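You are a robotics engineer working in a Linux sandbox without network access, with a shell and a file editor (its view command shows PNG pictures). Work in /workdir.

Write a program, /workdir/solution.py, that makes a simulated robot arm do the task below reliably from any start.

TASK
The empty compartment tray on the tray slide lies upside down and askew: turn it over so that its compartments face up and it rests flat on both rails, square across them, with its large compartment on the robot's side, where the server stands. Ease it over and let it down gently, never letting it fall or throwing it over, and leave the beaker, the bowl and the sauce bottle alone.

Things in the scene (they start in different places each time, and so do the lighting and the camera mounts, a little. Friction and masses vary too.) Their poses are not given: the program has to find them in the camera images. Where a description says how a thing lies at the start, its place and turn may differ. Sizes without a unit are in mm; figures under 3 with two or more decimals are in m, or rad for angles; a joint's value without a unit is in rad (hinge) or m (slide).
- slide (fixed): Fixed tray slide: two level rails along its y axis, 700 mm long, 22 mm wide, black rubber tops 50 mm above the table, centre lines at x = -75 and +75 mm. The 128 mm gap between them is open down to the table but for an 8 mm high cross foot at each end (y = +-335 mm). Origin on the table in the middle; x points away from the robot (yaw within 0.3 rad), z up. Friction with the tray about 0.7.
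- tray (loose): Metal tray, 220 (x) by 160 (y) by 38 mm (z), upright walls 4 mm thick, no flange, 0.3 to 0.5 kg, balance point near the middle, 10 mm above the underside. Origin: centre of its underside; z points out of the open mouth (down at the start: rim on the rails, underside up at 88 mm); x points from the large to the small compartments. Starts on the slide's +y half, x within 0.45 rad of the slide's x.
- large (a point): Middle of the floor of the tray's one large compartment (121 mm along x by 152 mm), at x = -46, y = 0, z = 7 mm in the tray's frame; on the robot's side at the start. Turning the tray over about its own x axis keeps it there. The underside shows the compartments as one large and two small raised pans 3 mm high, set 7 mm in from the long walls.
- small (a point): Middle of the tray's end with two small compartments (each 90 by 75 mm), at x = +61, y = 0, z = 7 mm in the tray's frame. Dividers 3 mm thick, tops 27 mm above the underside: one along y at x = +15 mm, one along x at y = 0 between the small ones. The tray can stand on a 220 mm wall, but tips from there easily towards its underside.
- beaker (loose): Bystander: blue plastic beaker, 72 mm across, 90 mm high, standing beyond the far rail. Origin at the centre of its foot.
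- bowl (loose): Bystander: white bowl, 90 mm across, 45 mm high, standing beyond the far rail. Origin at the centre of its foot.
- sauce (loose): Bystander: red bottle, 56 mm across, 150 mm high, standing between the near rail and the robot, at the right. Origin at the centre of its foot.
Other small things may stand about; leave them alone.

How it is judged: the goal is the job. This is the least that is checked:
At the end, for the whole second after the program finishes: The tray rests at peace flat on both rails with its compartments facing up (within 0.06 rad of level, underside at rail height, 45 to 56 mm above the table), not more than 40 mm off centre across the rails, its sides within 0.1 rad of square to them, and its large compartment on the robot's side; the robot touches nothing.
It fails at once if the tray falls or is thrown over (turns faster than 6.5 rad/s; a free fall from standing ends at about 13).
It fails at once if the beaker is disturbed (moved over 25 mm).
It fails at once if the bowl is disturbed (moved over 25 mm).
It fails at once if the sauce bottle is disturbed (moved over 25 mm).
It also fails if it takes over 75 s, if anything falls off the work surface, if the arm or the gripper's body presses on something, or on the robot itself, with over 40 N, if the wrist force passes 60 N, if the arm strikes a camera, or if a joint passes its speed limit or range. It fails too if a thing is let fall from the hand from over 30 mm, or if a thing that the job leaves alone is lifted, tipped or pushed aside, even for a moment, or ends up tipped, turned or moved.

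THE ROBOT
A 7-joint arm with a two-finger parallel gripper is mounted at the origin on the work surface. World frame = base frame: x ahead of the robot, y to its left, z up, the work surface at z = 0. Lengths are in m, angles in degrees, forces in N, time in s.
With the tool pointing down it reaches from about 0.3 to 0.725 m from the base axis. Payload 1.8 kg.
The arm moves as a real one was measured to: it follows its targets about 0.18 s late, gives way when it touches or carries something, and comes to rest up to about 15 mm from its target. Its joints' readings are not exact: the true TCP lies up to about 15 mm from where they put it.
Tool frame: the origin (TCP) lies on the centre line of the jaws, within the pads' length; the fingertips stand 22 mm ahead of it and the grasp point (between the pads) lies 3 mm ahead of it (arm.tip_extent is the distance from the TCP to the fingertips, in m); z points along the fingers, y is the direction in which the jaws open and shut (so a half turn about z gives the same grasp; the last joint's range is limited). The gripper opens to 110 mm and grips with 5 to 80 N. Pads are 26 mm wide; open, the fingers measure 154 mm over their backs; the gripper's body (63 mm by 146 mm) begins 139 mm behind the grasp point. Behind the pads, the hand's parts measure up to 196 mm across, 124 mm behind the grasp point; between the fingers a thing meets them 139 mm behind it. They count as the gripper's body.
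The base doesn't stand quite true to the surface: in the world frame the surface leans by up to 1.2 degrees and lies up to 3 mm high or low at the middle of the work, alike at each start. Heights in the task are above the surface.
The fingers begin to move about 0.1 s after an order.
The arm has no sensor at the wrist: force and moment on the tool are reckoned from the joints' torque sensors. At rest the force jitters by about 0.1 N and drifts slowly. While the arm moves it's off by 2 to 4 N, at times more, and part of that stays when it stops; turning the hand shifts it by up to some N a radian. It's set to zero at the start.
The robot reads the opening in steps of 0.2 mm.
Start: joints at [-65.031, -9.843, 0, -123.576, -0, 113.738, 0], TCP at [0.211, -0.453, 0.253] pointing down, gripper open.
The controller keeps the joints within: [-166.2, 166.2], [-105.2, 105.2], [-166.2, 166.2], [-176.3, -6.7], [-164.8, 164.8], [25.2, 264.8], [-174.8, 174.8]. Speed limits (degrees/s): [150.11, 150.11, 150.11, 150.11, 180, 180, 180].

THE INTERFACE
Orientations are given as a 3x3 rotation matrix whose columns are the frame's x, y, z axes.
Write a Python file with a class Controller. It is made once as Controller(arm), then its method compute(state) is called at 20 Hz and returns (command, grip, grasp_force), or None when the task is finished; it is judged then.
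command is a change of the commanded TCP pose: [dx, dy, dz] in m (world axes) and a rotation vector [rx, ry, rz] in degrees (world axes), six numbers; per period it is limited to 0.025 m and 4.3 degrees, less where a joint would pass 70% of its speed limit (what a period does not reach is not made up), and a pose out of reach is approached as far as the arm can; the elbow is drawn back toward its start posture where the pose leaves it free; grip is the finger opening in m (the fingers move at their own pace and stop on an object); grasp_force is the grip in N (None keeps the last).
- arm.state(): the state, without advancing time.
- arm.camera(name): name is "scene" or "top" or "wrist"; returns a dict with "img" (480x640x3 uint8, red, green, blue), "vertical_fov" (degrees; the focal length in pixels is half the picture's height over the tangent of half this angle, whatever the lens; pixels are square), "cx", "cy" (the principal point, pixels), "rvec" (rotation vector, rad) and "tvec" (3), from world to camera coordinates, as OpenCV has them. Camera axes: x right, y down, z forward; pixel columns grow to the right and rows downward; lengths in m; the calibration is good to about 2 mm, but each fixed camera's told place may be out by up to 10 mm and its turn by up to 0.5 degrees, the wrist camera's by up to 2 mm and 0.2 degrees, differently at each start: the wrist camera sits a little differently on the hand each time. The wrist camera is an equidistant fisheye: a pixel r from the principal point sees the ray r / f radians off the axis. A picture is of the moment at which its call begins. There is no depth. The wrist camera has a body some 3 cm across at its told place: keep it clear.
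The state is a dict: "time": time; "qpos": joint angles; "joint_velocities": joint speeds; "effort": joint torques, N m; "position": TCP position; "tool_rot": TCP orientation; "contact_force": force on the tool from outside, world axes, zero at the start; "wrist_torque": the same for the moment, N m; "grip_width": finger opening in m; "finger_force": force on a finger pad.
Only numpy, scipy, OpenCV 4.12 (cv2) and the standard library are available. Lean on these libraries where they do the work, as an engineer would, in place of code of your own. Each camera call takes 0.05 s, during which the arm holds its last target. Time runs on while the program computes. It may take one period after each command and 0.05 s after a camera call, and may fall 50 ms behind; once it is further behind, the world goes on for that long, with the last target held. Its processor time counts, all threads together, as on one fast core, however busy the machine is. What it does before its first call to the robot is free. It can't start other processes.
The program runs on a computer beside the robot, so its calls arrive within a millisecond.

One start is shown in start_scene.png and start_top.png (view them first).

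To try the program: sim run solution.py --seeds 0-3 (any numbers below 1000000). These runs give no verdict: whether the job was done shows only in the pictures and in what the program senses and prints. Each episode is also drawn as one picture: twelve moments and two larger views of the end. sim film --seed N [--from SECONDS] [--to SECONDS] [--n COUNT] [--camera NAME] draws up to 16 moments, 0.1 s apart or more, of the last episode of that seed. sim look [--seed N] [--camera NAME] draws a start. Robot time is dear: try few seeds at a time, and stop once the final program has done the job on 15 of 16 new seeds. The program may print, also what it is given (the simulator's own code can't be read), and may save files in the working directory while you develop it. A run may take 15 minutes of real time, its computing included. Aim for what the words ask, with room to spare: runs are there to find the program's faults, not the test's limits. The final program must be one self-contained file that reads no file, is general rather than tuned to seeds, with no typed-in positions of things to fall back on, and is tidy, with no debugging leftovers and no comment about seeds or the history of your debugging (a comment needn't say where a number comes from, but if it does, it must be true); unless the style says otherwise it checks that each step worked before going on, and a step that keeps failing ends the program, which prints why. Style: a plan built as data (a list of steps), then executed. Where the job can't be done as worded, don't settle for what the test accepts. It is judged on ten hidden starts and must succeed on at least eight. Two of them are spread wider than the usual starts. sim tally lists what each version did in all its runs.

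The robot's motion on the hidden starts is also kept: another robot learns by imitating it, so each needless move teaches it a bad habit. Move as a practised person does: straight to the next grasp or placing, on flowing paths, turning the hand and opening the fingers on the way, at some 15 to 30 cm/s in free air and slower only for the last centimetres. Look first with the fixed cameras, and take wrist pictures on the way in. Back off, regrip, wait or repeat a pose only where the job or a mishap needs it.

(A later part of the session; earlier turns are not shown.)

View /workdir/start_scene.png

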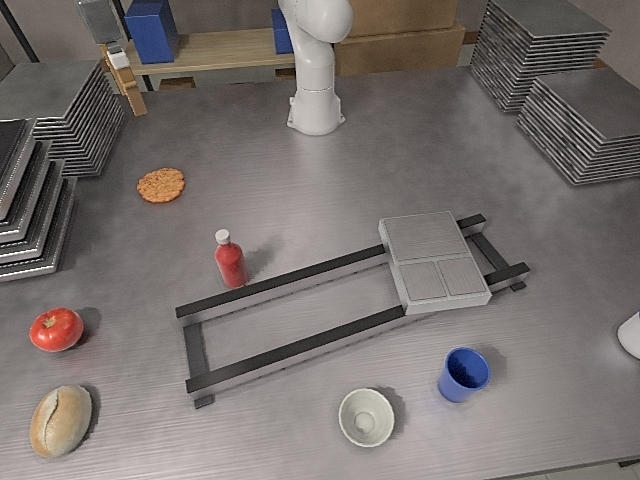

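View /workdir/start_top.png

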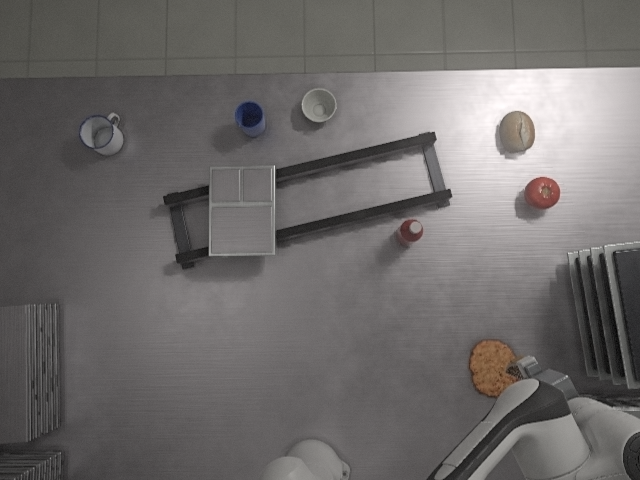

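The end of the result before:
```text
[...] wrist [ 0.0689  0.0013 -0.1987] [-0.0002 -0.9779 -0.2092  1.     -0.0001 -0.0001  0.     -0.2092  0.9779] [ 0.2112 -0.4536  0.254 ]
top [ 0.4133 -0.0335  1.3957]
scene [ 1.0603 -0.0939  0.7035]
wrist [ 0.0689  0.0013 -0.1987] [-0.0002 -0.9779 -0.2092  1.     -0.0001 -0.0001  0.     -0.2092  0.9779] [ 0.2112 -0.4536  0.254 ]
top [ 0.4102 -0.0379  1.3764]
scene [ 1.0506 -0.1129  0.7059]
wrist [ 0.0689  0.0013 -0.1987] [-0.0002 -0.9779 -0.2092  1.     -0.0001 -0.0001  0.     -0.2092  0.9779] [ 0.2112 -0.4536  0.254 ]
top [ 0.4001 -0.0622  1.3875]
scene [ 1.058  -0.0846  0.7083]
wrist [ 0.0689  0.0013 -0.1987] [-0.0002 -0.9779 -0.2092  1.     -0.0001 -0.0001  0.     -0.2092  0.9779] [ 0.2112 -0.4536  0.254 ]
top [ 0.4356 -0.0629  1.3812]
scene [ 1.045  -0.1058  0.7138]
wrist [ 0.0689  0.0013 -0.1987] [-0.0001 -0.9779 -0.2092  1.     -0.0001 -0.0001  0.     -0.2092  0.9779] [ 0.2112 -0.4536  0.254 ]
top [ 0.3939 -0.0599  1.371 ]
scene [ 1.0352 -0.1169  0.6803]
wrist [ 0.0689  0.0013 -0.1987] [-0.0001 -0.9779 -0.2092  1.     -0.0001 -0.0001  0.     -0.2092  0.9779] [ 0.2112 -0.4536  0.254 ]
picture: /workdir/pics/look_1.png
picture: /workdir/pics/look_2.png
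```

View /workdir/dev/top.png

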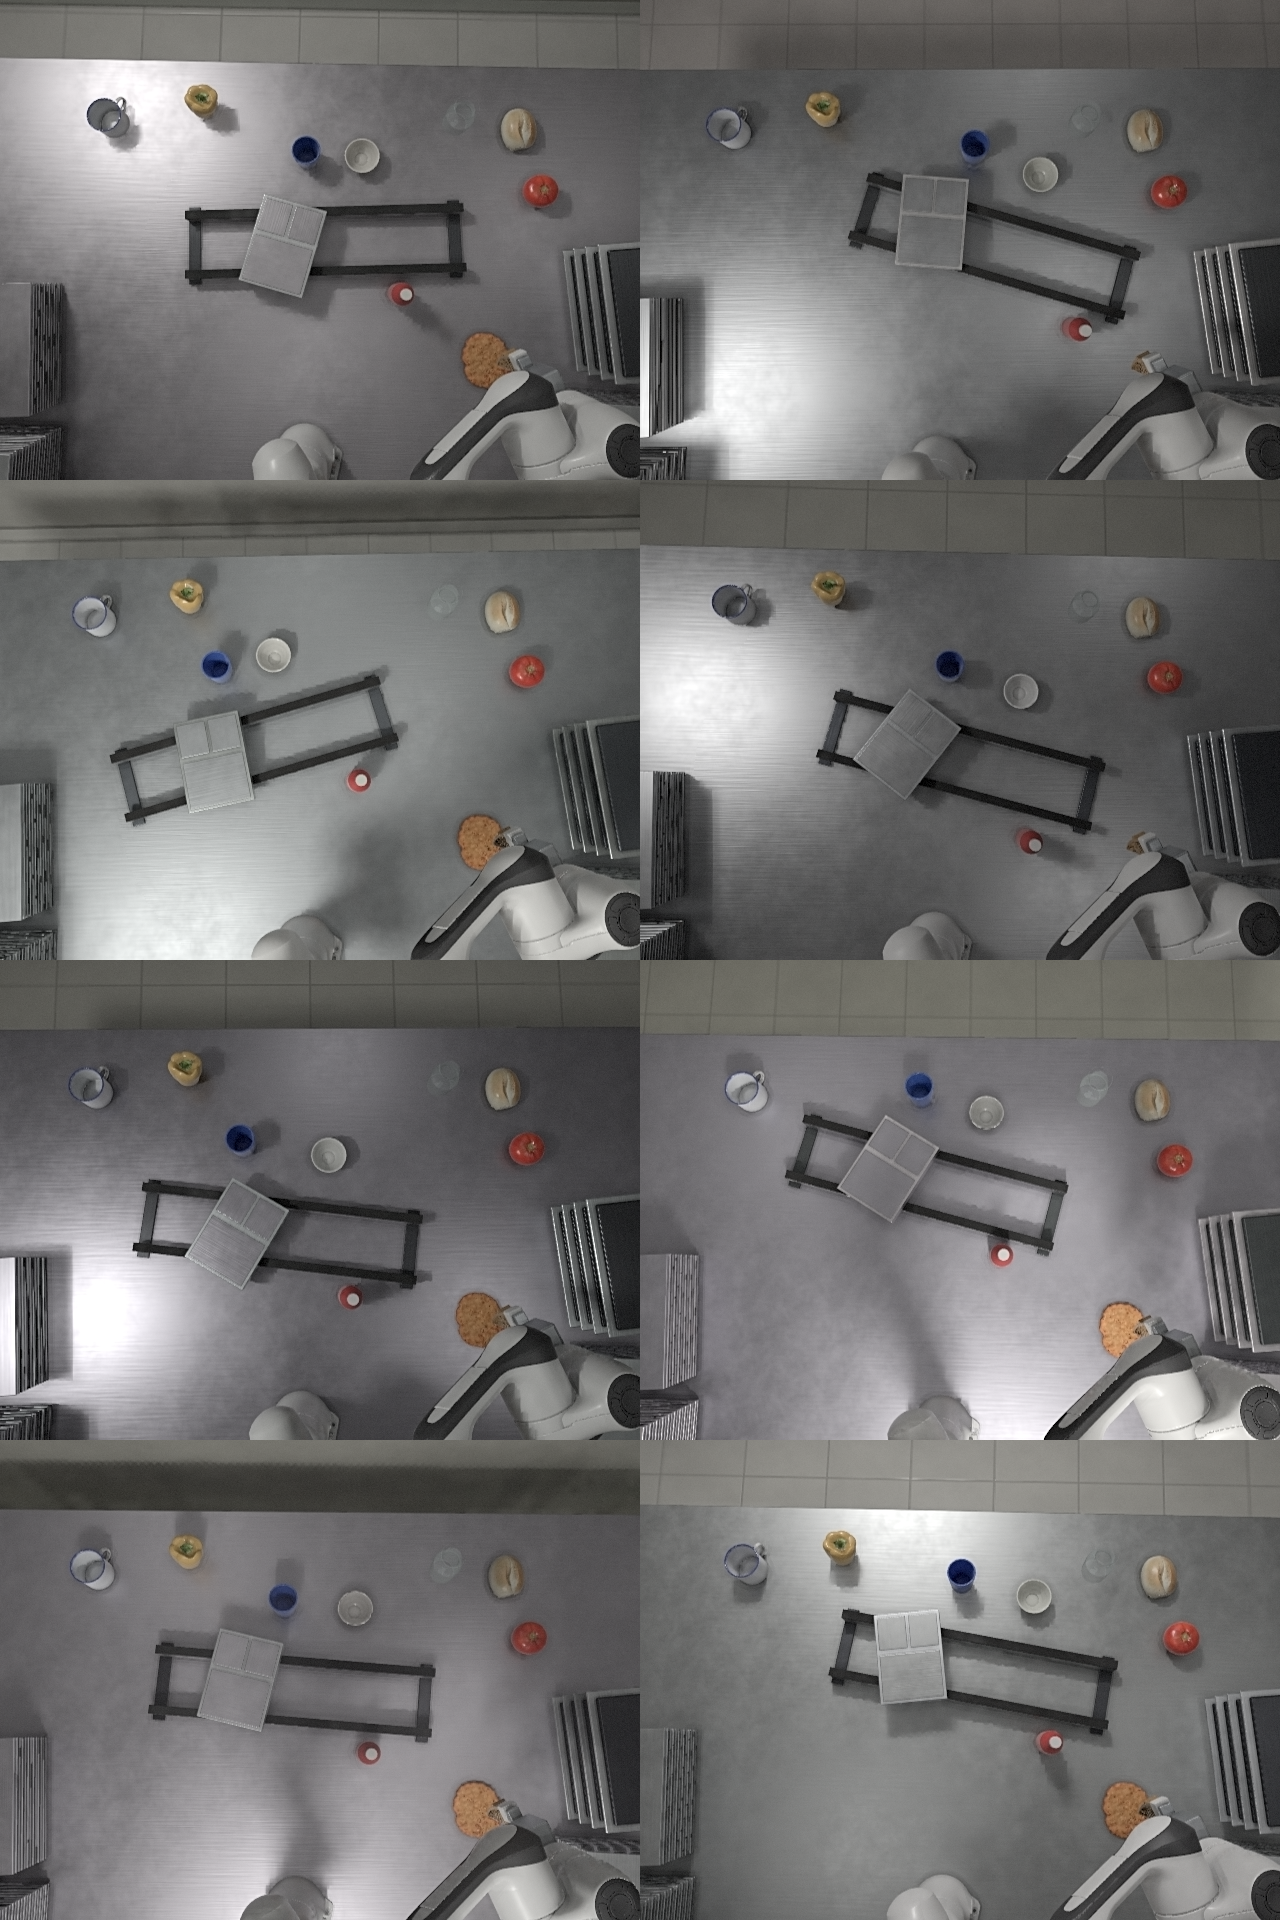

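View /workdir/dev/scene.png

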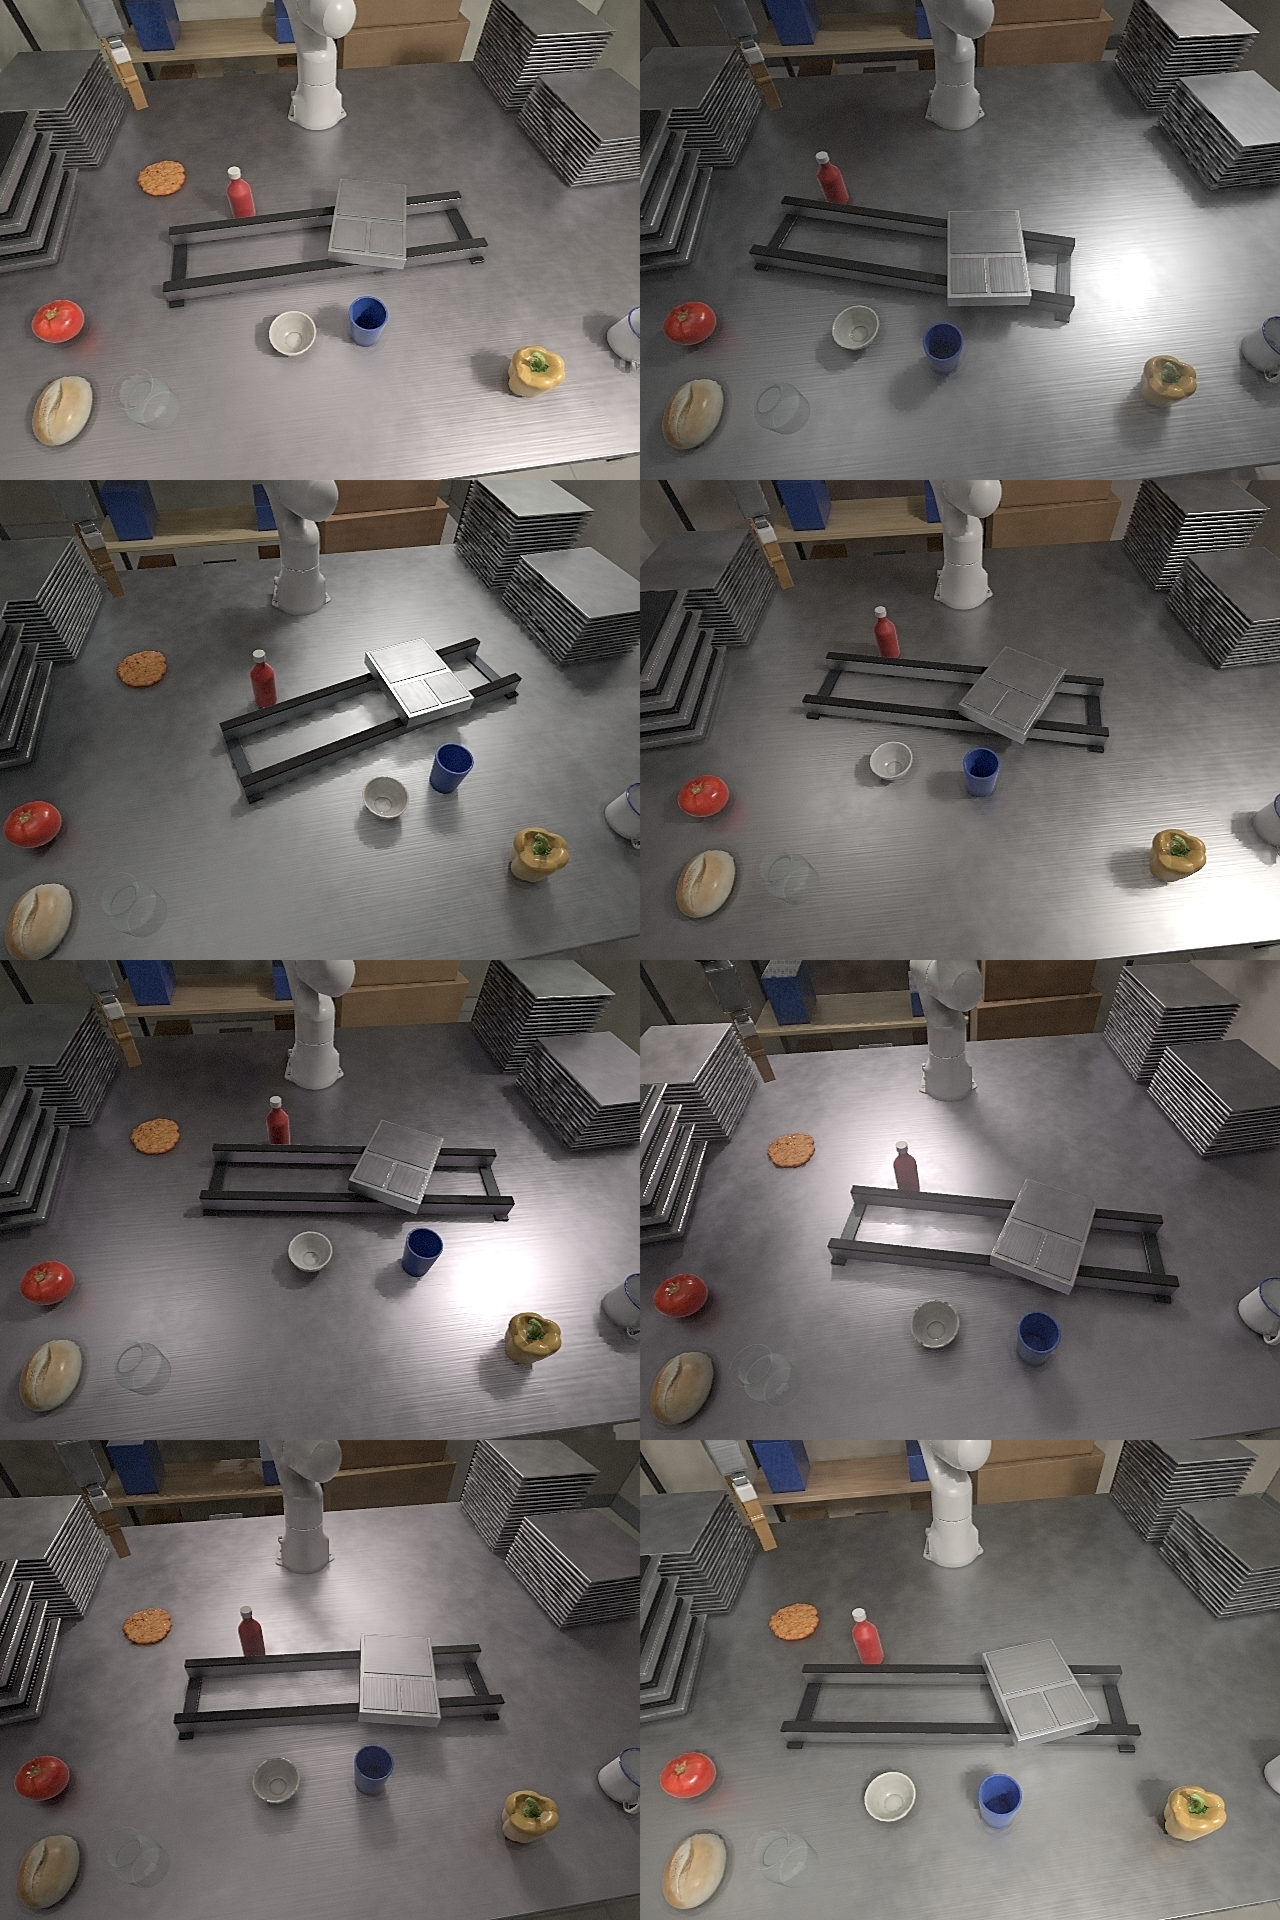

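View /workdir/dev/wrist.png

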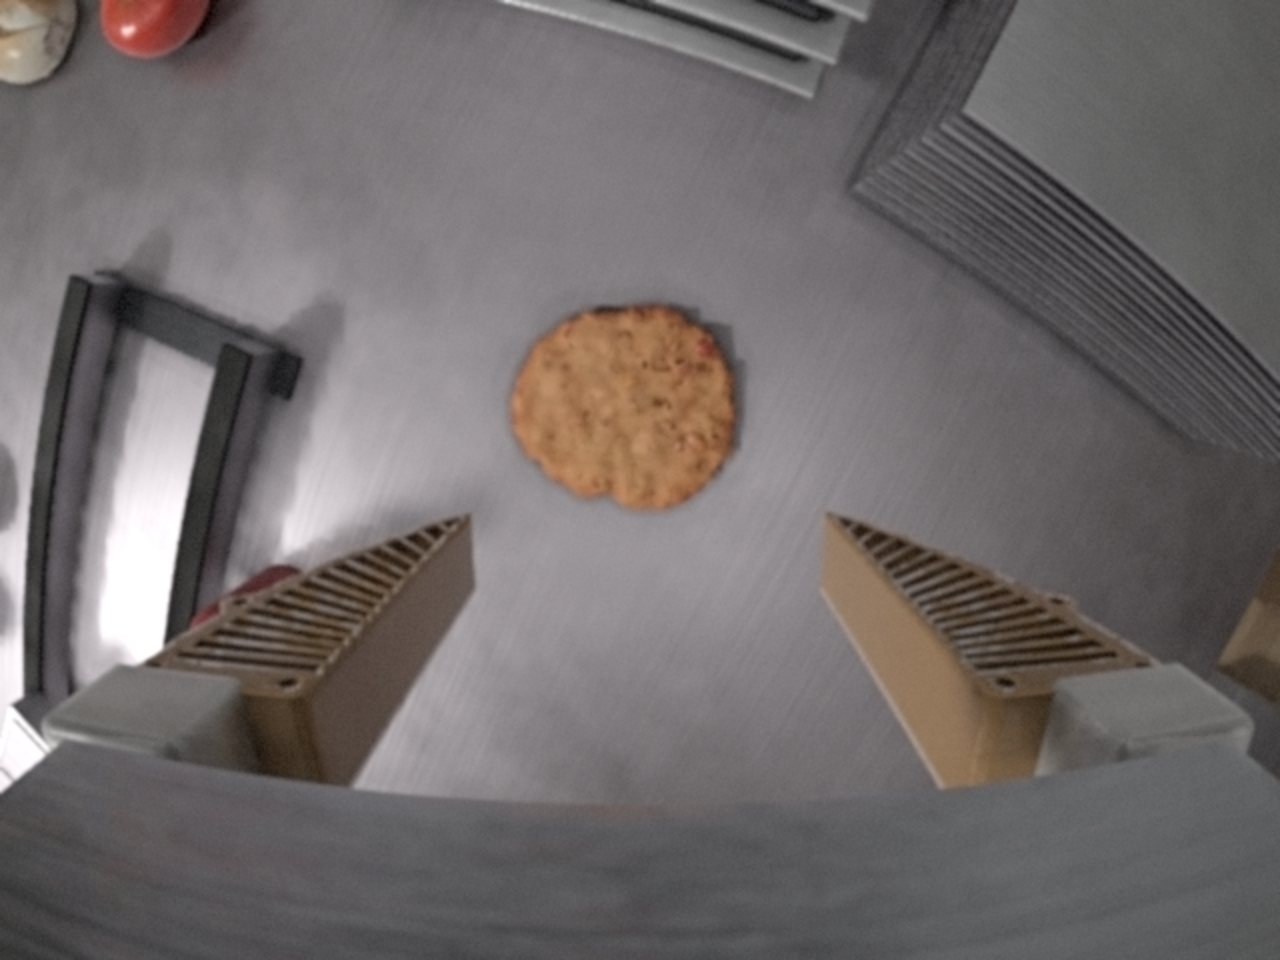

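```bash
cd /workdir; cat > dev/m2.py <<'E'
import pickle,numpy as np,cv2
np.set_printoptions(precision=3,suppress=True,linewidth=160)
D=[pickle.load(open(f'data/p{k}.pkl','rb')) for k in range(8)]
z=lambda im:cv2.resize(im[...,::-1],None,fx=5,fy=5,interpolation=cv2.INTER_CUBIC)
cv2.imwrite('dev/z.png',np.vstack([z(D[7]['scene']['img'][180:330,270:520]),z(D[7]['top']['img'][150:290,170:420])]))
# finger outline from wrist picture, on the plane x=+13mm
d=D[0];c=d['wrist'];R=cv2.Rodrigues(c['rvec'])[0];C=-R.T@c['tvec'];T=d['state']['tool_rot'];p=d['state']['position']
f=240/np.tan(np.radians(c['vertical_fov']/2))
for u,v,x in[(470,514,.013),(473,588,-.013),(305,698,.013),(150,662,.013),(238,598,.013),(826,513,.013),(1150,662,.013),(990,698,.013),(45,725,.013),(110,668,.013)]:
    a=np.array([u/2-c['cx'],v/2-c['cy']])/f;r=np.linalg.norm(a);ray=T.T@R.T@np.r_[a/r*np.sin(r),np.cos(r)];o=T.T@(C-p)
    print(u,v,(o+ray*(x-o[0])/ray[0])*1000)
E
python3 dev/m2.py
cat > dev/kin.py <<'E'
import numpy as np
from scipy.spatial.transform import Rotation as Ro
A=[0,0,0,.0825,-.0825,0,.088];Dd=[.333,0,.316,0,.384,0,0];Al=np.radians([0,-90,90,90,-90,90,90])
Q0=np.radians([-65.031,-9.843,0,-123.576,0,113.738,0])
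def fk(q,L=0.107):
    T=np.eye(4);F=[]
    for a,d,al,t in zip(A,Dd,Al,q):
        ca,sa,c,s=np.cos(al),np.sin(al),np.cos(t),np.sin(t)
        T=T@np.array([[c,-s,0,a],[s*ca,c*ca,-sa,-d*sa],[s*sa,c*sa,ca,d*ca],[0,0,0,1]]);F.append(T)
    return T[:3,3]+L*T[:3,2],T[:3,:3],F
if __name__=='__main__':
    print(fk(Q0)[:2])
E
python3 dev/kin.py
```

View /workdir/dev/z.png

```text
470 514 [ 13.    -54.028  17.175]
473 588 [-13.    -55.99   22.317]
305 698 [  13.     -53.965 -101.627]
150 662 [ 13.    -91.108 -95.248]
238 598 [ 13.    -90.901 -60.173]
826 513 [13.    55.142 18.389]
1150 662 [ 13.     93.337 -95.209]
990 698 [  13.      55.443 -101.445]
45 725 [  13.     -95.494 -122.176]
110 668 [ 13.    -98.024 -99.775]
(array([ 0.21106591, -0.45327244,  0.47243203]), array([[ 4.22127839e-01, -9.06536313e-01,  3.68376033e-05],
       [-9.06536309e-01, -4.22127840e-01, -7.91102171e-05],
       [ 8.72664625e-05,  1.20661985e-16, -9.99999996e-01]]))
```

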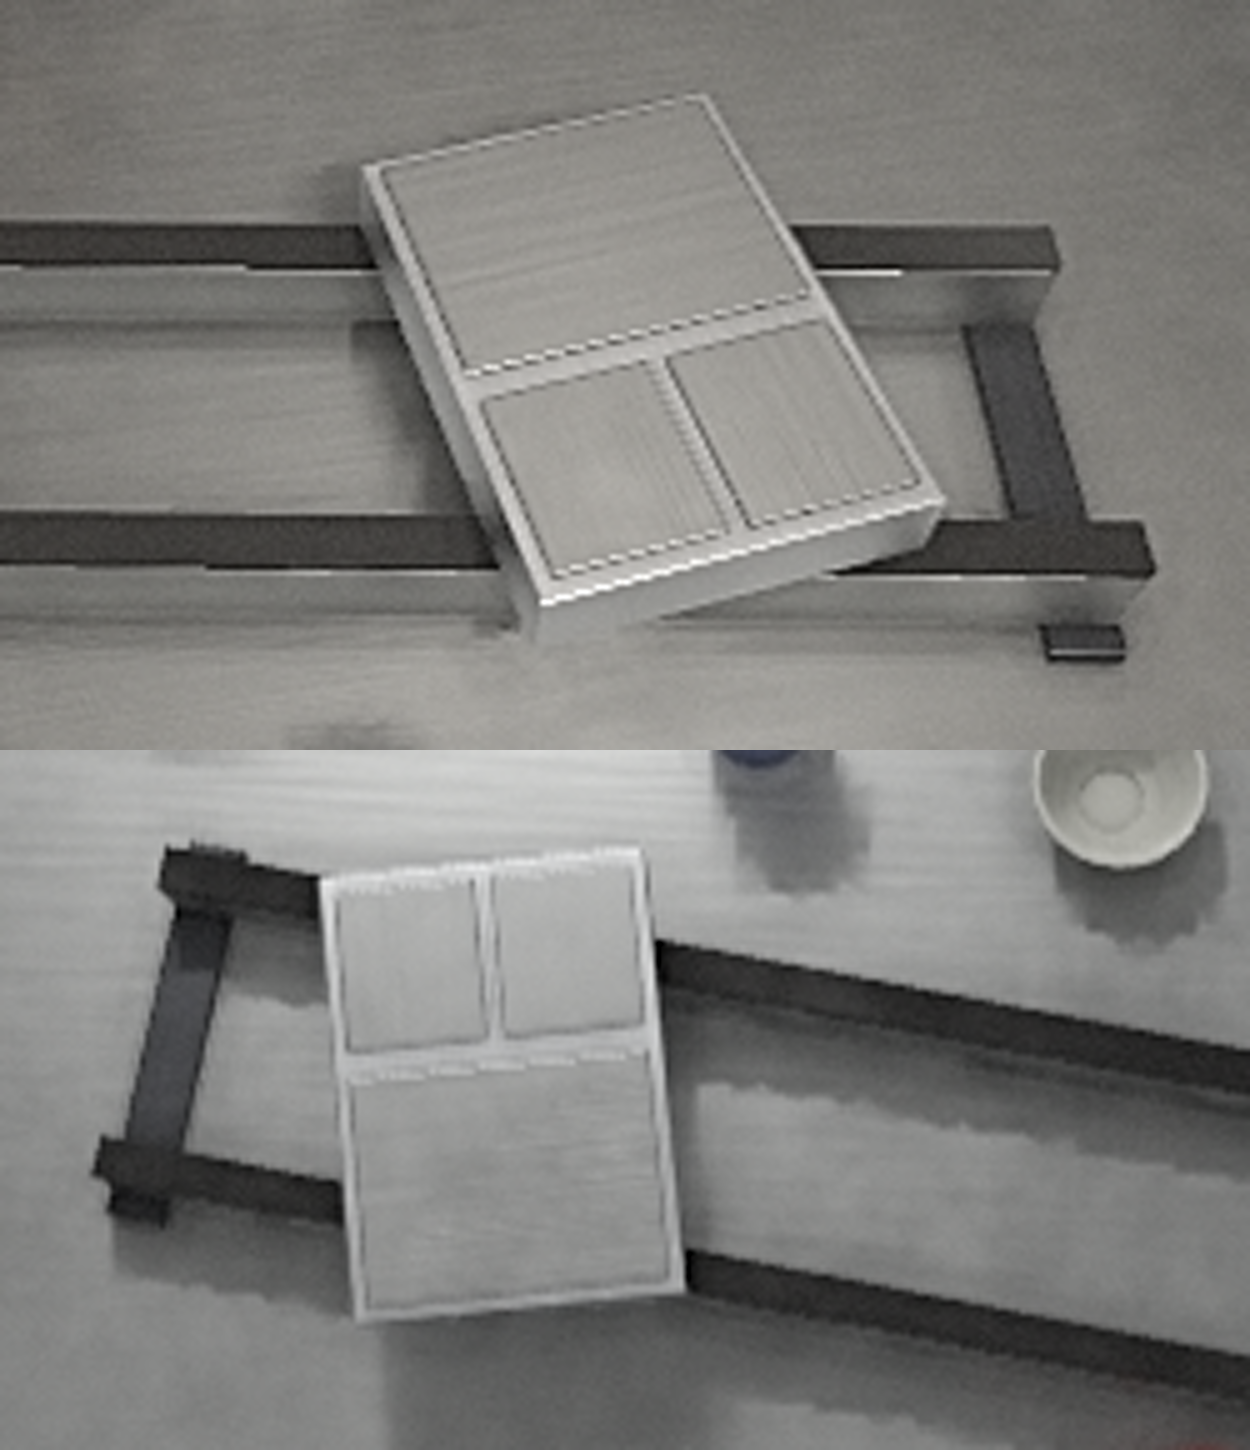

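```bash
cd /workdir; cat > dev/head.py <<'E'
"""Turn the compartment tray over on the tray slide, in one grasp.

The hand pinches the tray's long wall between the rails, tips it up until it lies along the
fingers, clamps it, swings it through under the hand, sets its far edge on the rails and lets
the held edge down in a light pinch. Lengths are in m, angles in rad; poses are 4x4 matrices.
"""
from collections import deque, namedtuple
from itertools import product

import cv2
import numpy as np
from scipy.interpolate import BSpline, PchipInterpolator
from scipy.spatial.transform import Rotation

cv2.setNumThreads(1)

# The things, as the task describes them.
RAIL_X, RAIL_HALF_WIDTH, RAIL_HALF_LENGTH, RAIL_TOP = 0.075, 0.011, 0.350, 0.050
RUBBER = 0.004
TRAY_X, TRAY_Y, TRAY_H, WALL = 0.110, 0.080, 0.038, 0.004
PAN_H, PAN_Y, DIVIDER_X, DIVIDER_H = 0.003, 0.073, 0.015, 0.027
BOTTLE_RADIUS, BOTTLE_H = 0.028, 0.150
TIP = 0.022


# ---------------------------------------------------------------- poses

def pose(position=(0, 0, 0), rotvec=(0, 0, 0)):
    matrix = np.eye(4)
    matrix[:3, :3] = cv2.Rodrigues(np.array(rotvec, float))[0]
    matrix[:3, 3] = position
    return matrix


def apply(matrix, points):
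    return np.asarray(points) @ matrix[:3, :3].T + matrix[:3, 3]


def inv(matrix):
    return np.linalg.inv(matrix)


def yaw_of(matrix):
    return np.arctan2(matrix[1, 0], matrix[0, 0])


def difference(a, b):
    """Shift and turn, in world axes, that take pose b to pose a."""
    return np.r_[a[:3, 3] - b[:3, 3], Rotation.from_matrix(a[:3, :3] @ b[:3, :3].T).as_rotvec()]


def moved(matrix, change):
    """The pose shifted by change[:3] and turned about its origin by change[3:], in world axes."""
    result = pose(matrix[:3, 3] + change[:3], change[3:])
    result[:3, :3] = result[:3, :3] @ matrix[:3, :3]
    return result


def lying_tray(x, y, yaw, face_up):
    """Pose, in the slide's frame, of a tray that rests on the rails."""
    if face_up:
        return pose((x, y, RAIL_TOP), (0, 0, yaw))
    return pose((x, y, RAIL_TOP + TRAY_H), (0, 0, yaw)) @ pose(rotvec=(np.pi, 0, 0))


# ---------------------------------------------------------------- seeing

Edges = namedtuple("Edges", "points along bright")  # bright: towards the brighter side, or zero


def edge_points(segments, spacing):
    points, along, bright = [], [], []
    for start, end, side in segments:
        start, end = np.array(start, float), np.array(end, float)
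        length = np.linalg.norm(end - start)
        count = max(3, round(length / spacing))
        for share in (np.arange(count) + 0.5) / count:
            points.append(start + share * (end - start))
            along.append((end - start) / length)
            bright.append(side)
    return Edges(np.array(points), np.array(along), np.array(bright, float))


def rectangle(x0, x1, y0, y1, z):
    corners = [(x0, y0, z), (x1, y0, z), (x1, y1, z), (x0, y1, z)]
    return [(corners[i - 1], corners[i], (0, 0, 0)) for i in range(4)]


def slide_edges(eye):
    """Outline of the black rail tops as seen from the point eye, in the slide's frame."""
    segments = []
    for centre, side in product((-RAIL_X, RAIL_X), (-1, 1)):
        x, y = centre + side * RAIL_HALF_WIDTH, side * RAIL_HALF_LENGTH
        z = RAIL_TOP - RUBBER * (side * (eye[0] - x) > 0)
        segments.append(((x, -RAIL_HALF_LENGTH, z), (x, RAIL_HALF_LENGTH, z), (side, 0, 0)))
        z = RAIL_TOP - RUBBER * (side * (eye[1] - y) > 0)
        segments.append(((centre - RAIL_HALF_WIDTH, y, z), (centre + RAIL_HALF_WIDTH, y, z), (0, side, 0)))
    return edge_points(segments, 0.014)


TRAY_BOX = ((-TRAY_X + 0.001, -TRAY_Y + 0.001, PAN_H + 0.001), (TRAY_X - 0.001, TRAY_Y - 0.001, TRAY_H - 0.001))
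TRAY_OUTLINE = (rectangle(-TRAY_X, TRAY_X, -TRAY_Y, TRAY_Y, PAN_H)
                + rectangle(-TRAY_X, TRAY_X, -TRAY_Y, TRAY_Y, TRAY_H)
                + [((x, y, PAN_H), (x, y, TRAY_H), (0, 0, 0))
                   for x, y in product((-TRAY_X, TRAY_X), (-TRAY_Y, TRAY_Y))])
TRAY_PANS = (rectangle(-0.1035, 0.0115, -PAN_Y, PAN_Y, 0) + rectangle(0.019, 0.103, 0.0045, PAN_Y, 0)
             + rectangle(0.019, 0.103, -PAN_Y, -0.0045, 0))
TRAY_EDGES = edge_points(TRAY_OUTLINE + TRAY_PANS, 0.008)


def hidden(eye, points, frame, box):
    """Which of the points the box, given in frame, hides from the eye."""
    to_box = inv(frame)
    origin = apply(to_box, eye)
    rays = apply(to_box, points) - origin + 1e-12
    low, high = (np.array(box[0]) - origin) / rays, (np.array(box[1]) - origin) / rays
    enter, leave = np.minimum(low, high).max(1), np.maximum(low, high).min(1)
    return (enter < leave) & (enter < 1) & (leave > 0)


def hand_boxes(opening):
    """Boxes round the gripper's body and its fingers, in the tool frame."""
    boxes = [((-0.036, -0.105, -0.200), (0.036, 0.105, -0.133))]
    for side, (back, front, thickness) in product((-1, 1), ((-0.030, 0.025, 0.020), (-0.135, -0.030, 0.047))):
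        inner, outer = side * (opening / 2 - 0.003), side * (opening / 2 + thickness)
        boxes.append(((-0.016, min(inner, outer), back), (0.016, max(inner, outer), front)))
    return boxes


class View:
    """One picture with its camera, and the hand's place when it was taken."""

    def __init__(self, shot, fisheye, hand, opening):
        self.rgb, self.fisheye, self.hand, self.opening = shot["img"], fisheye, hand, opening
        self.focal = self.rgb.shape[0] / 2 / np.tan(np.radians(shot["vertical_fov"]) / 2)
        self.centre = np.array([shot["cx"], shot["cy"]])
        self.to_camera = pose(shot["tvec"], shot["rvec"])
        self.eye = inv(self.to_camera)[:3, 3]
        grey = cv2.cvtColor(self.rgb, cv2.COLOR_RGB2GRAY).astype(np.float32)
        self.shade = cv2.log(cv2.GaussianBlur(grey, (0, 0), 0.7) + 12)

    def project(self, points):
        p = apply(self.to_camera, points)
        if self.fisheye:
            radius = np.hypot(p[..., 0], p[..., 1]) + 1e-12
            scale = np.arctan2(radius, p[..., 2]) / radius
        else:
            scale = 1 / p[..., 2]
        return p[..., :2] * (self.focal * scale)[..., None] + self.centre

    def sample(self, pixels, image=None):
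        return cv2.remap(self.shade if image is None else image, pixels.astype(np.float32), None,
                         cv2.INTER_LINEAR, borderMode=cv2.BORDER_REPLICATE)

    def sees(self, points, tray):
        pixels = self.project(points)
        seen = np.all((pixels > 4) & (pixels < np.array(self.shade.shape[::-1]) - 5), axis=1)
        for box in hand_boxes(self.opening):
            seen &= ~hidden(self.eye, points, self.hand, box)
        if tray is not None:
            seen &= ~hidden(self.eye, points, tray, TRAY_BOX)
        return seen

    def profiles(self, edges, frame, tray, reach):
        """Edge strength (0 to 1) across each visible model edge, in half pixels out to +-reach.

        Also returns how far each edge moves across itself per shift and turn of frame.
        """
        points = apply(frame, edges.points)
        seen = self.sees(points, tray)
        if not seen.any():
            return np.zeros((0, 4 * reach + 1)), np.zeros((0, 6))
        points, rot = points[seen], frame[:3, :3]
        pixels = self.project(points)
        slope = np.stack([self.project(points + 1e-5 * axis) - pixels for axis in np.eye(3)], 2) / 1e-5
        along = np.einsum("nij,nj->ni", slope, edges.along[seen] @ rot.T)
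        along /= np.linalg.norm(along, axis=1, keepdims=True)
        across = along[:, ::-1] * (1, -1)
        shift = np.einsum("ni,nij->nj", across, slope)
        sign = np.sign(np.sum(shift * (edges.bright[seen] @ rot.T), 1))[:, None]
        line = pixels[:, None] + across[:, None] * np.arange(-reach - 1, reach + 1.1, 0.5)[:, None]
        shade = sum(self.sample(line + k * along[:, None]) for k in (-1.5, 0, 1.5)) / 3
        step = shade[:, 4:] - shade[:, :-4]
        step = np.where(sign == 0, np.abs(step) / 0.08, np.maximum(sign * step, 0) / 0.3)
        return step / (1 + step), np.hstack([shift, np.cross(points - frame[:3, 3], shift)])


def grid(*axes):
    """All combinations of (half range, step) per axis; None holds an axis at zero."""
    ticks = [[0.0] if a is None else np.arange(-a[0], a[0] + a[1] / 2, a[1]) for a in axes]
    return np.stack(np.meshgrid(*ticks, indexing="ij"), -1).reshape(-1, len(axes)).astype(np.float32)


def best_of(candidates, strength, motion, blur):
    """The candidate change that puts the model's edges on the strongest picture edges."""
    width = strength.shape[1]
    table = cv2.GaussianBlur(strength.astype(np.float32), (0, 1), 2 * blur)
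    table[:, [0, -1]] = 0
    columns = (candidates @ (2 * motion.T).astype(np.float32) + width / 2).astype(np.int32)
    scores = table.ravel()[np.clip(columns, 0, width - 1) + width * np.arange(len(table), dtype=np.int32)].sum(1)
    return candidates[np.argmax(scores)].astype(float)


def polish(strength, motion, spread):
    """Robust least-squares change towards the nearest picture edges, and the share that fit."""
    offsets = (np.arange(strength.shape[1]) - strength.shape[1] // 2) / 2
    peaks = strength * (strength >= cv2.dilate(strength, np.ones((1, 3)))) * (strength > 0.2)
    peaks[:, [0, -1]] = 0
    change, rows = np.zeros(motion.shape[1]), np.arange(len(peaks))
    for scale in (2.5, 2.0, 1.5, 1.0, 1.0, 0.8):
        votes = peaks / (1 + ((offsets - (motion @ change)[:, None]) / scale) ** 2) ** 2
        found = votes.argmax(1)
        weighted = motion.T * votes[rows, found]
        change = np.linalg.solve(weighted @ motion + np.diag(np.power(spread, -2.0)), weighted @ offsets[found])
    fits = (np.abs(offsets[found] - motion @ change) < 1.5) & (peaks[rows, found] > 0)
    return change, fits.sum() / max(len(fits), 30)


def stacked(parts):
    return tuple(np.vstack(column) for column in zip(*parts))


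def plan_view(view, frame, height, xs, ys):
    """The picture redrawn on a level plane of frame: rows along xs, columns along ys."""
    points = np.stack([*np.meshgrid(xs, ys, indexing="ij"), np.full((len(xs), len(ys)), height)], -1)
    return view.project(apply(frame, points))


def search_slide(view):
    """Rough pose of the slide: two dark bars, looked for over the whole reach of the arm."""
    cell = 0.005
    xs, ys = np.arange(0.05, 1.0, cell), np.arange(-0.7, 0.7, cell)
    bars = np.zeros((45, 153), np.float32)
    for centre in (-RAIL_X, RAIL_X):
        rows = np.abs((np.arange(45) - 22) * cell - centre) < RAIL_HALF_WIDTH
        bars[rows, 6:-6] = 1
    template = cv2.blur(bars, (9, 9), borderType=cv2.BORDER_CONSTANT) - bars
    flat = view.sample(plan_view(view, np.eye(4), RAIL_TOP, xs, ys))
    flat = np.clip(flat - cv2.blur(flat, (15, 15)), -0.3, 0.1)
    middle = ((len(ys) - 1) / 2, (len(xs) - 1) / 2)
    results = []
    for yaw in np.arange(-0.52, 0.53, 0.04):
        warp = cv2.getRotationMatrix2D(middle, -np.degrees(yaw), 1)
        _, score, _, corner = cv2.minMaxLoc(
            cv2.matchTemplate(cv2.warpAffine(flat, warp, flat.shape[::-1]), template, cv2.TM_CCORR))
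        column, row = cv2.invertAffineTransform(warp) @ (corner[0] + 76, corner[1] + 22, 1)
        results.append((score, xs[0] + row * cell, ys[0] + column * cell, yaw))
    _, x, y, yaw = max(results)
    return pose((x, y, 0), (0, 0, yaw))


def fit_slide(view, slide, tray=None):
    """The slide's pose as one fixed camera sees it, which takes up that camera's own error."""
    edges = slide_edges(apply(inv(slide), view.eye))
    tray = None if tray is None else slide @ tray
    candidates = grid((0.036, 0.003), (0.036, 0.003), None, None, None, (0.03, 0.01))
    slide = moved(slide, best_of(candidates, *view.profiles(edges, slide, tray, 28), 1.0))
    for _ in range(2):
        change, share = polish(*view.profiles(edges, slide, tray, 5), [0.02, 0.02, 0.004, 0.008, 0.008, 0.05])
        slide = moved(slide, change)
    return slide, share


def search_tray(views, slides):
    """Rough place (x, y, yaw) of the upturned tray on the slide, from the fixed cameras."""
    places = grid((0.048, 0.004), (0.30, 0.004))
    cell = 0.002
    xs, ys = np.arange(-0.2, 0.2, cell), np.arange(-0.46, 0.46, cell)
    model = edge_points(rectangle(-TRAY_X, TRAY_X, -TRAY_Y, TRAY_Y, 0) + TRAY_PANS, 0.012)
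    turns = np.arange(-0.72, 0.73, 0.03)
    slopes, bare = [], 0
    for view, slide in zip(views, slides):
        flat = view.sample(plan_view(view, slide, RAIL_TOP + TRAY_H - PAN_H / 2, xs, ys))
        slopes.append([cv2.Sobel(flat, cv2.CV_32F, *order, scale=0.25) for order in ((0, 1), (1, 0))])
        rails = np.array([-1.4, -1, -0.6, 0.6, 1, 1.4]) * RAIL_X
        shade = view.sample(plan_view(view, slide, RAIL_TOP, rails, ys))[[1, 4]]
        bare = bare + np.clip((np.percentile(shade, 15) + 0.6 - shade) / 0.3, 0, 1).mean(0) / len(views)
    covered = np.interp(places[:, 1], ys, 1 - np.convolve(bare, np.ones(61) / 61, "same"))
    places = places[covered > 0.75 * covered.max()]
    results = []
    for yaw in turns:
        turn = pose(rotvec=(0, 0, yaw))
        score = 0
        for axis in (0, 1):
            strength = sum(np.tanh(np.abs(gx * turn[0, axis] + gy * turn[1, axis]) / 0.08) for gx, gy in slopes)
            strength = cv2.blur(strength, (3, 3))
            points = apply(turn, model.points[np.abs(model.along[:, axis]) < 0.5])[:, :2]
            cells = np.rint((places[:, None] + points - (xs[0], ys[0])) / cell).astype(int)
            score = score + strength[cells[..., 0], cells[..., 1]].sum(1)
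        results.append((score.max(), *places[score.argmax()], yaw))
    return max(results)[1:]


def fit_tray(views, slides, tray, search, spread):
    """The tray's pose in the slide's frame, fitted to the views, and the share of edges found."""
    def measure(reach):
        parts = []
        for view, slide in zip(views, slides):
            strength, motion = view.profiles(TRAY_EDGES, slide @ tray, slide @ tray, reach)
            parts.append((strength, motion @ np.kron(np.eye(2), slide[:3, :3])))
        return stacked(parts)

    tray = moved(tray, best_of(search, *measure(20), 0.7))
    change, share = polish(*measure(4), spread)
    return moved(tray, change), share


ON_RAILS = [0.01, 0.01, 1e-5, 1e-5, 1e-5, 0.05]  # freedom of a tray that lies on the rails
NEARBY = grid((0.008, 0.002), (0.008, 0.002), None, None, None, (0.04, 0.01))


def find_bottle(view, slide):
    """Place (x, y) in the slide's frame of the red thing nearest the near rail, on the robot's side."""
    cell = 0.003
    xs, ys = np.arange(-0.33, -RAIL_X, cell), np.arange(-0.45, 0.45, cell)
    rgb = view.sample(plan_view(view, slide, BOTTLE_H / 2, xs, ys), view.rgb).astype(int)
    red = (rgb[..., 0] > 1.6 * rgb[..., 1] + 5) & (rgb[..., 1] < 1.3 * rgb[..., 2] + 5)
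    _, _, stats, centres = cv2.connectedComponentsWithStats(red.astype(np.uint8))
    blobs = [(xs[0] + row * cell, ys[0] + column * cell)
             for (column, row), area in zip(centres[1:], stats[1:, cv2.CC_STAT_AREA]) if area > 50]
    return np.array(max(blobs)) if blobs else None
E
cat > dev/t1.py <<'E'
import sys,pickle,time,glob
exec(open('dev/head.py').read())
np.set_printoptions(precision=3,suppress=True,linewidth=160)
def draw(v,slide,tray,S=3,crop=True):
    im=cv2.resize(v.rgb[...,::-1],None,fx=S,fy=S,interpolation=cv2.INTER_CUBIC);al=[]
    for E,F,c in((slide_edges(apply(inv(slide),v.eye)),slide,(0,255,255)),(TRAY_EDGES,slide@tray,(0,0,255))):
        P=apply(F,E.points);px=v.project(P[v.sees(P,slide@tray)])
        for p in px: cv2.circle(im,tuple(int(x) for x in np.rint((p+.5)*S-.5)),1,c,-1)
    if crop:
        c=(v.project(apply(slide@tray,[0,0,0.02]))*S).astype(int);im=im[c[1]-220:c[1]+220,c[0]-240:c[0]+240]
    return im
if __name__=='__main__':
  out=[]
  for k in range(8):
    d=pickle.load(open(f'data/p{k}.pkl','rb'));st=d['state'];H=np.eye(4);H[:3,:3]=st['tool_rot'];H[:3,3]=st['position']
    t=time.process_time()
    V=[View(d[n],False,H,.11) for n in('top','scene')]
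    s0=search_slide(V[0]);t1=time.process_time()
    S,sh=zip(*[fit_slide(v,s0) for v in V]);t2=time.process_time()
    pl=search_tray(V,S);t3=time.process_time()
    tr,q=fit_tray(V,S,lying_tray(*pl,False),NEARBY,ON_RAILS)
    b=find_bottle(V[0],S[0])
    print(k,*[difference(s,np.eye(4)) for s in S],np.array(sh),'\n   tray',np.array(pl),tr[:2,3],round(yaw_of(tr),3),round(q,2),'bottle',b,np.diff([t,t1,t2,t3,time.process_time()]))
    xs,ys=np.arange(.08,.4,.002),np.arange(-.4,.4,.002);rgb=V[0].sample(plan_view(V[0],S[0],.06,xs,ys),V[0].rgb).astype(int);m=rgb[...,2]>1.5*rgb[...,0]+10;r,c=np.nonzero(m);print('   beaker',xs[r].mean(),ys[c].mean())
    out+=[draw(v,s,tr) for v,s in zip(V,S)]
  cv2.imwrite('dev/z.png',np.vstack([np.hstack(out[i:i+4]) for i in range(0,16,4)]))
E
python3 dev/t1.py
```

View /workdir/dev/z.png

```text
0 [ 0.528 -0.046 -0.    -0.001 -0.     0.05 ] [ 0.528 -0.037 -0.006 -0.001  0.006  0.058] [0.745 0.792] 
   tray [-0.012  0.1   -0.3  ] [-0.011  0.101] -0.309 0.97 bottle [-0.134 -0.176] [0.09  0.239 0.773 0.07 ]
   beaker 0.23179746835443052 0.041698734177215556
1 [ 0.539 -0.139 -0.002  0.    -0.001 -0.298] [ 0.527 -0.141  0.004  0.008  0.018 -0.292] [0.774 0.774] 
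   tray [0.008 0.16  0.21 ] [0.009 0.159] 0.207 0.99 bottle [-0.138 -0.241] [0.163 0.165 0.794 0.067]
   beaker 0.22859043173862326 0.11611201866977872
2 [ 0.477  0.131 -0.004  0.002  0.     0.268] [ 0.49   0.114 -0.003  0.006 -0.     0.276] [0.75  0.821] 
   tray [-0.008  0.1   -0.09 ] [-0.006  0.1  ] -0.085 0.95 bottle [-0.15 -0.22] [0.142 0.233 0.905 0.068]
   beaker 0.22792652123995424 0.034925373134328724
3 [ 0.456 -0.059  0.    -0.001  0.    -0.246] [ 0.451 -0.049  0.     0.002  0.002 -0.236] [0.769 0.759] 
   tray [ 0.     0.132 -0.39 ] [0.   0.13] -0.398 0.9 bottle [-0.144 -0.204] [0.134 0.228 0.862 0.058]
   beaker 0.2252364096080912 0.09207838179519637
4 [ 0.46   0.051 -0.006 -0.002  0.    -0.136] [ 0.46   0.046  0.     0.002  0.012 -0.123] [0.764 0.83 ] 
   tray [-0.016  0.096 -0.42 ] [-0.014  0.096] -0.412 0.97 bottle [-0.129 -0.187] [0.169 0.158 0.745 0.059]
   beaker 0.22145626477541389 0.12429314420803828
5 [ 0.597  0.051 -0.01  -0.002  0.002 -0.26 ] [ 0.597  0.051  0.003  0.004  0.015 -0.247] [0.755 0.783] 
   tray [ 0.004  0.096 -0.3  ] [0.003 0.095] -0.294 0.94 bottle [-0.135 -0.226] [0.188 0.166 0.789 0.091]
   beaker 0.23174364896073915 0.08318706697459624
6 [ 0.525  0.008 -0.002  0.001 -0.    -0.071] [ 0.531  0.013 -0.001  0.004  0.007 -0.066] [0.745 0.788] 
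   tray [ 0.012  0.124 -0.15 ] [0.014 0.126] -0.158 0.98 bottle None [0.149 0.143 0.774 0.079]
   beaker 0.24027055702917793 0.04668435013262637
7 [ 0.577 -0.063 -0.005 -0.001  0.001 -0.16 ] [ 0.572 -0.057 -0.001  0.007  0.012 -0.167] [0.726 0.774] 
   tray [-0.004  0.156  0.3  ] [-0.005  0.155] 0.291 0.96 bottle [-0.143 -0.209] [0.08  0.155 0.768 0.077]
   beaker 0.23420798065296264 0.07398307134220113
```

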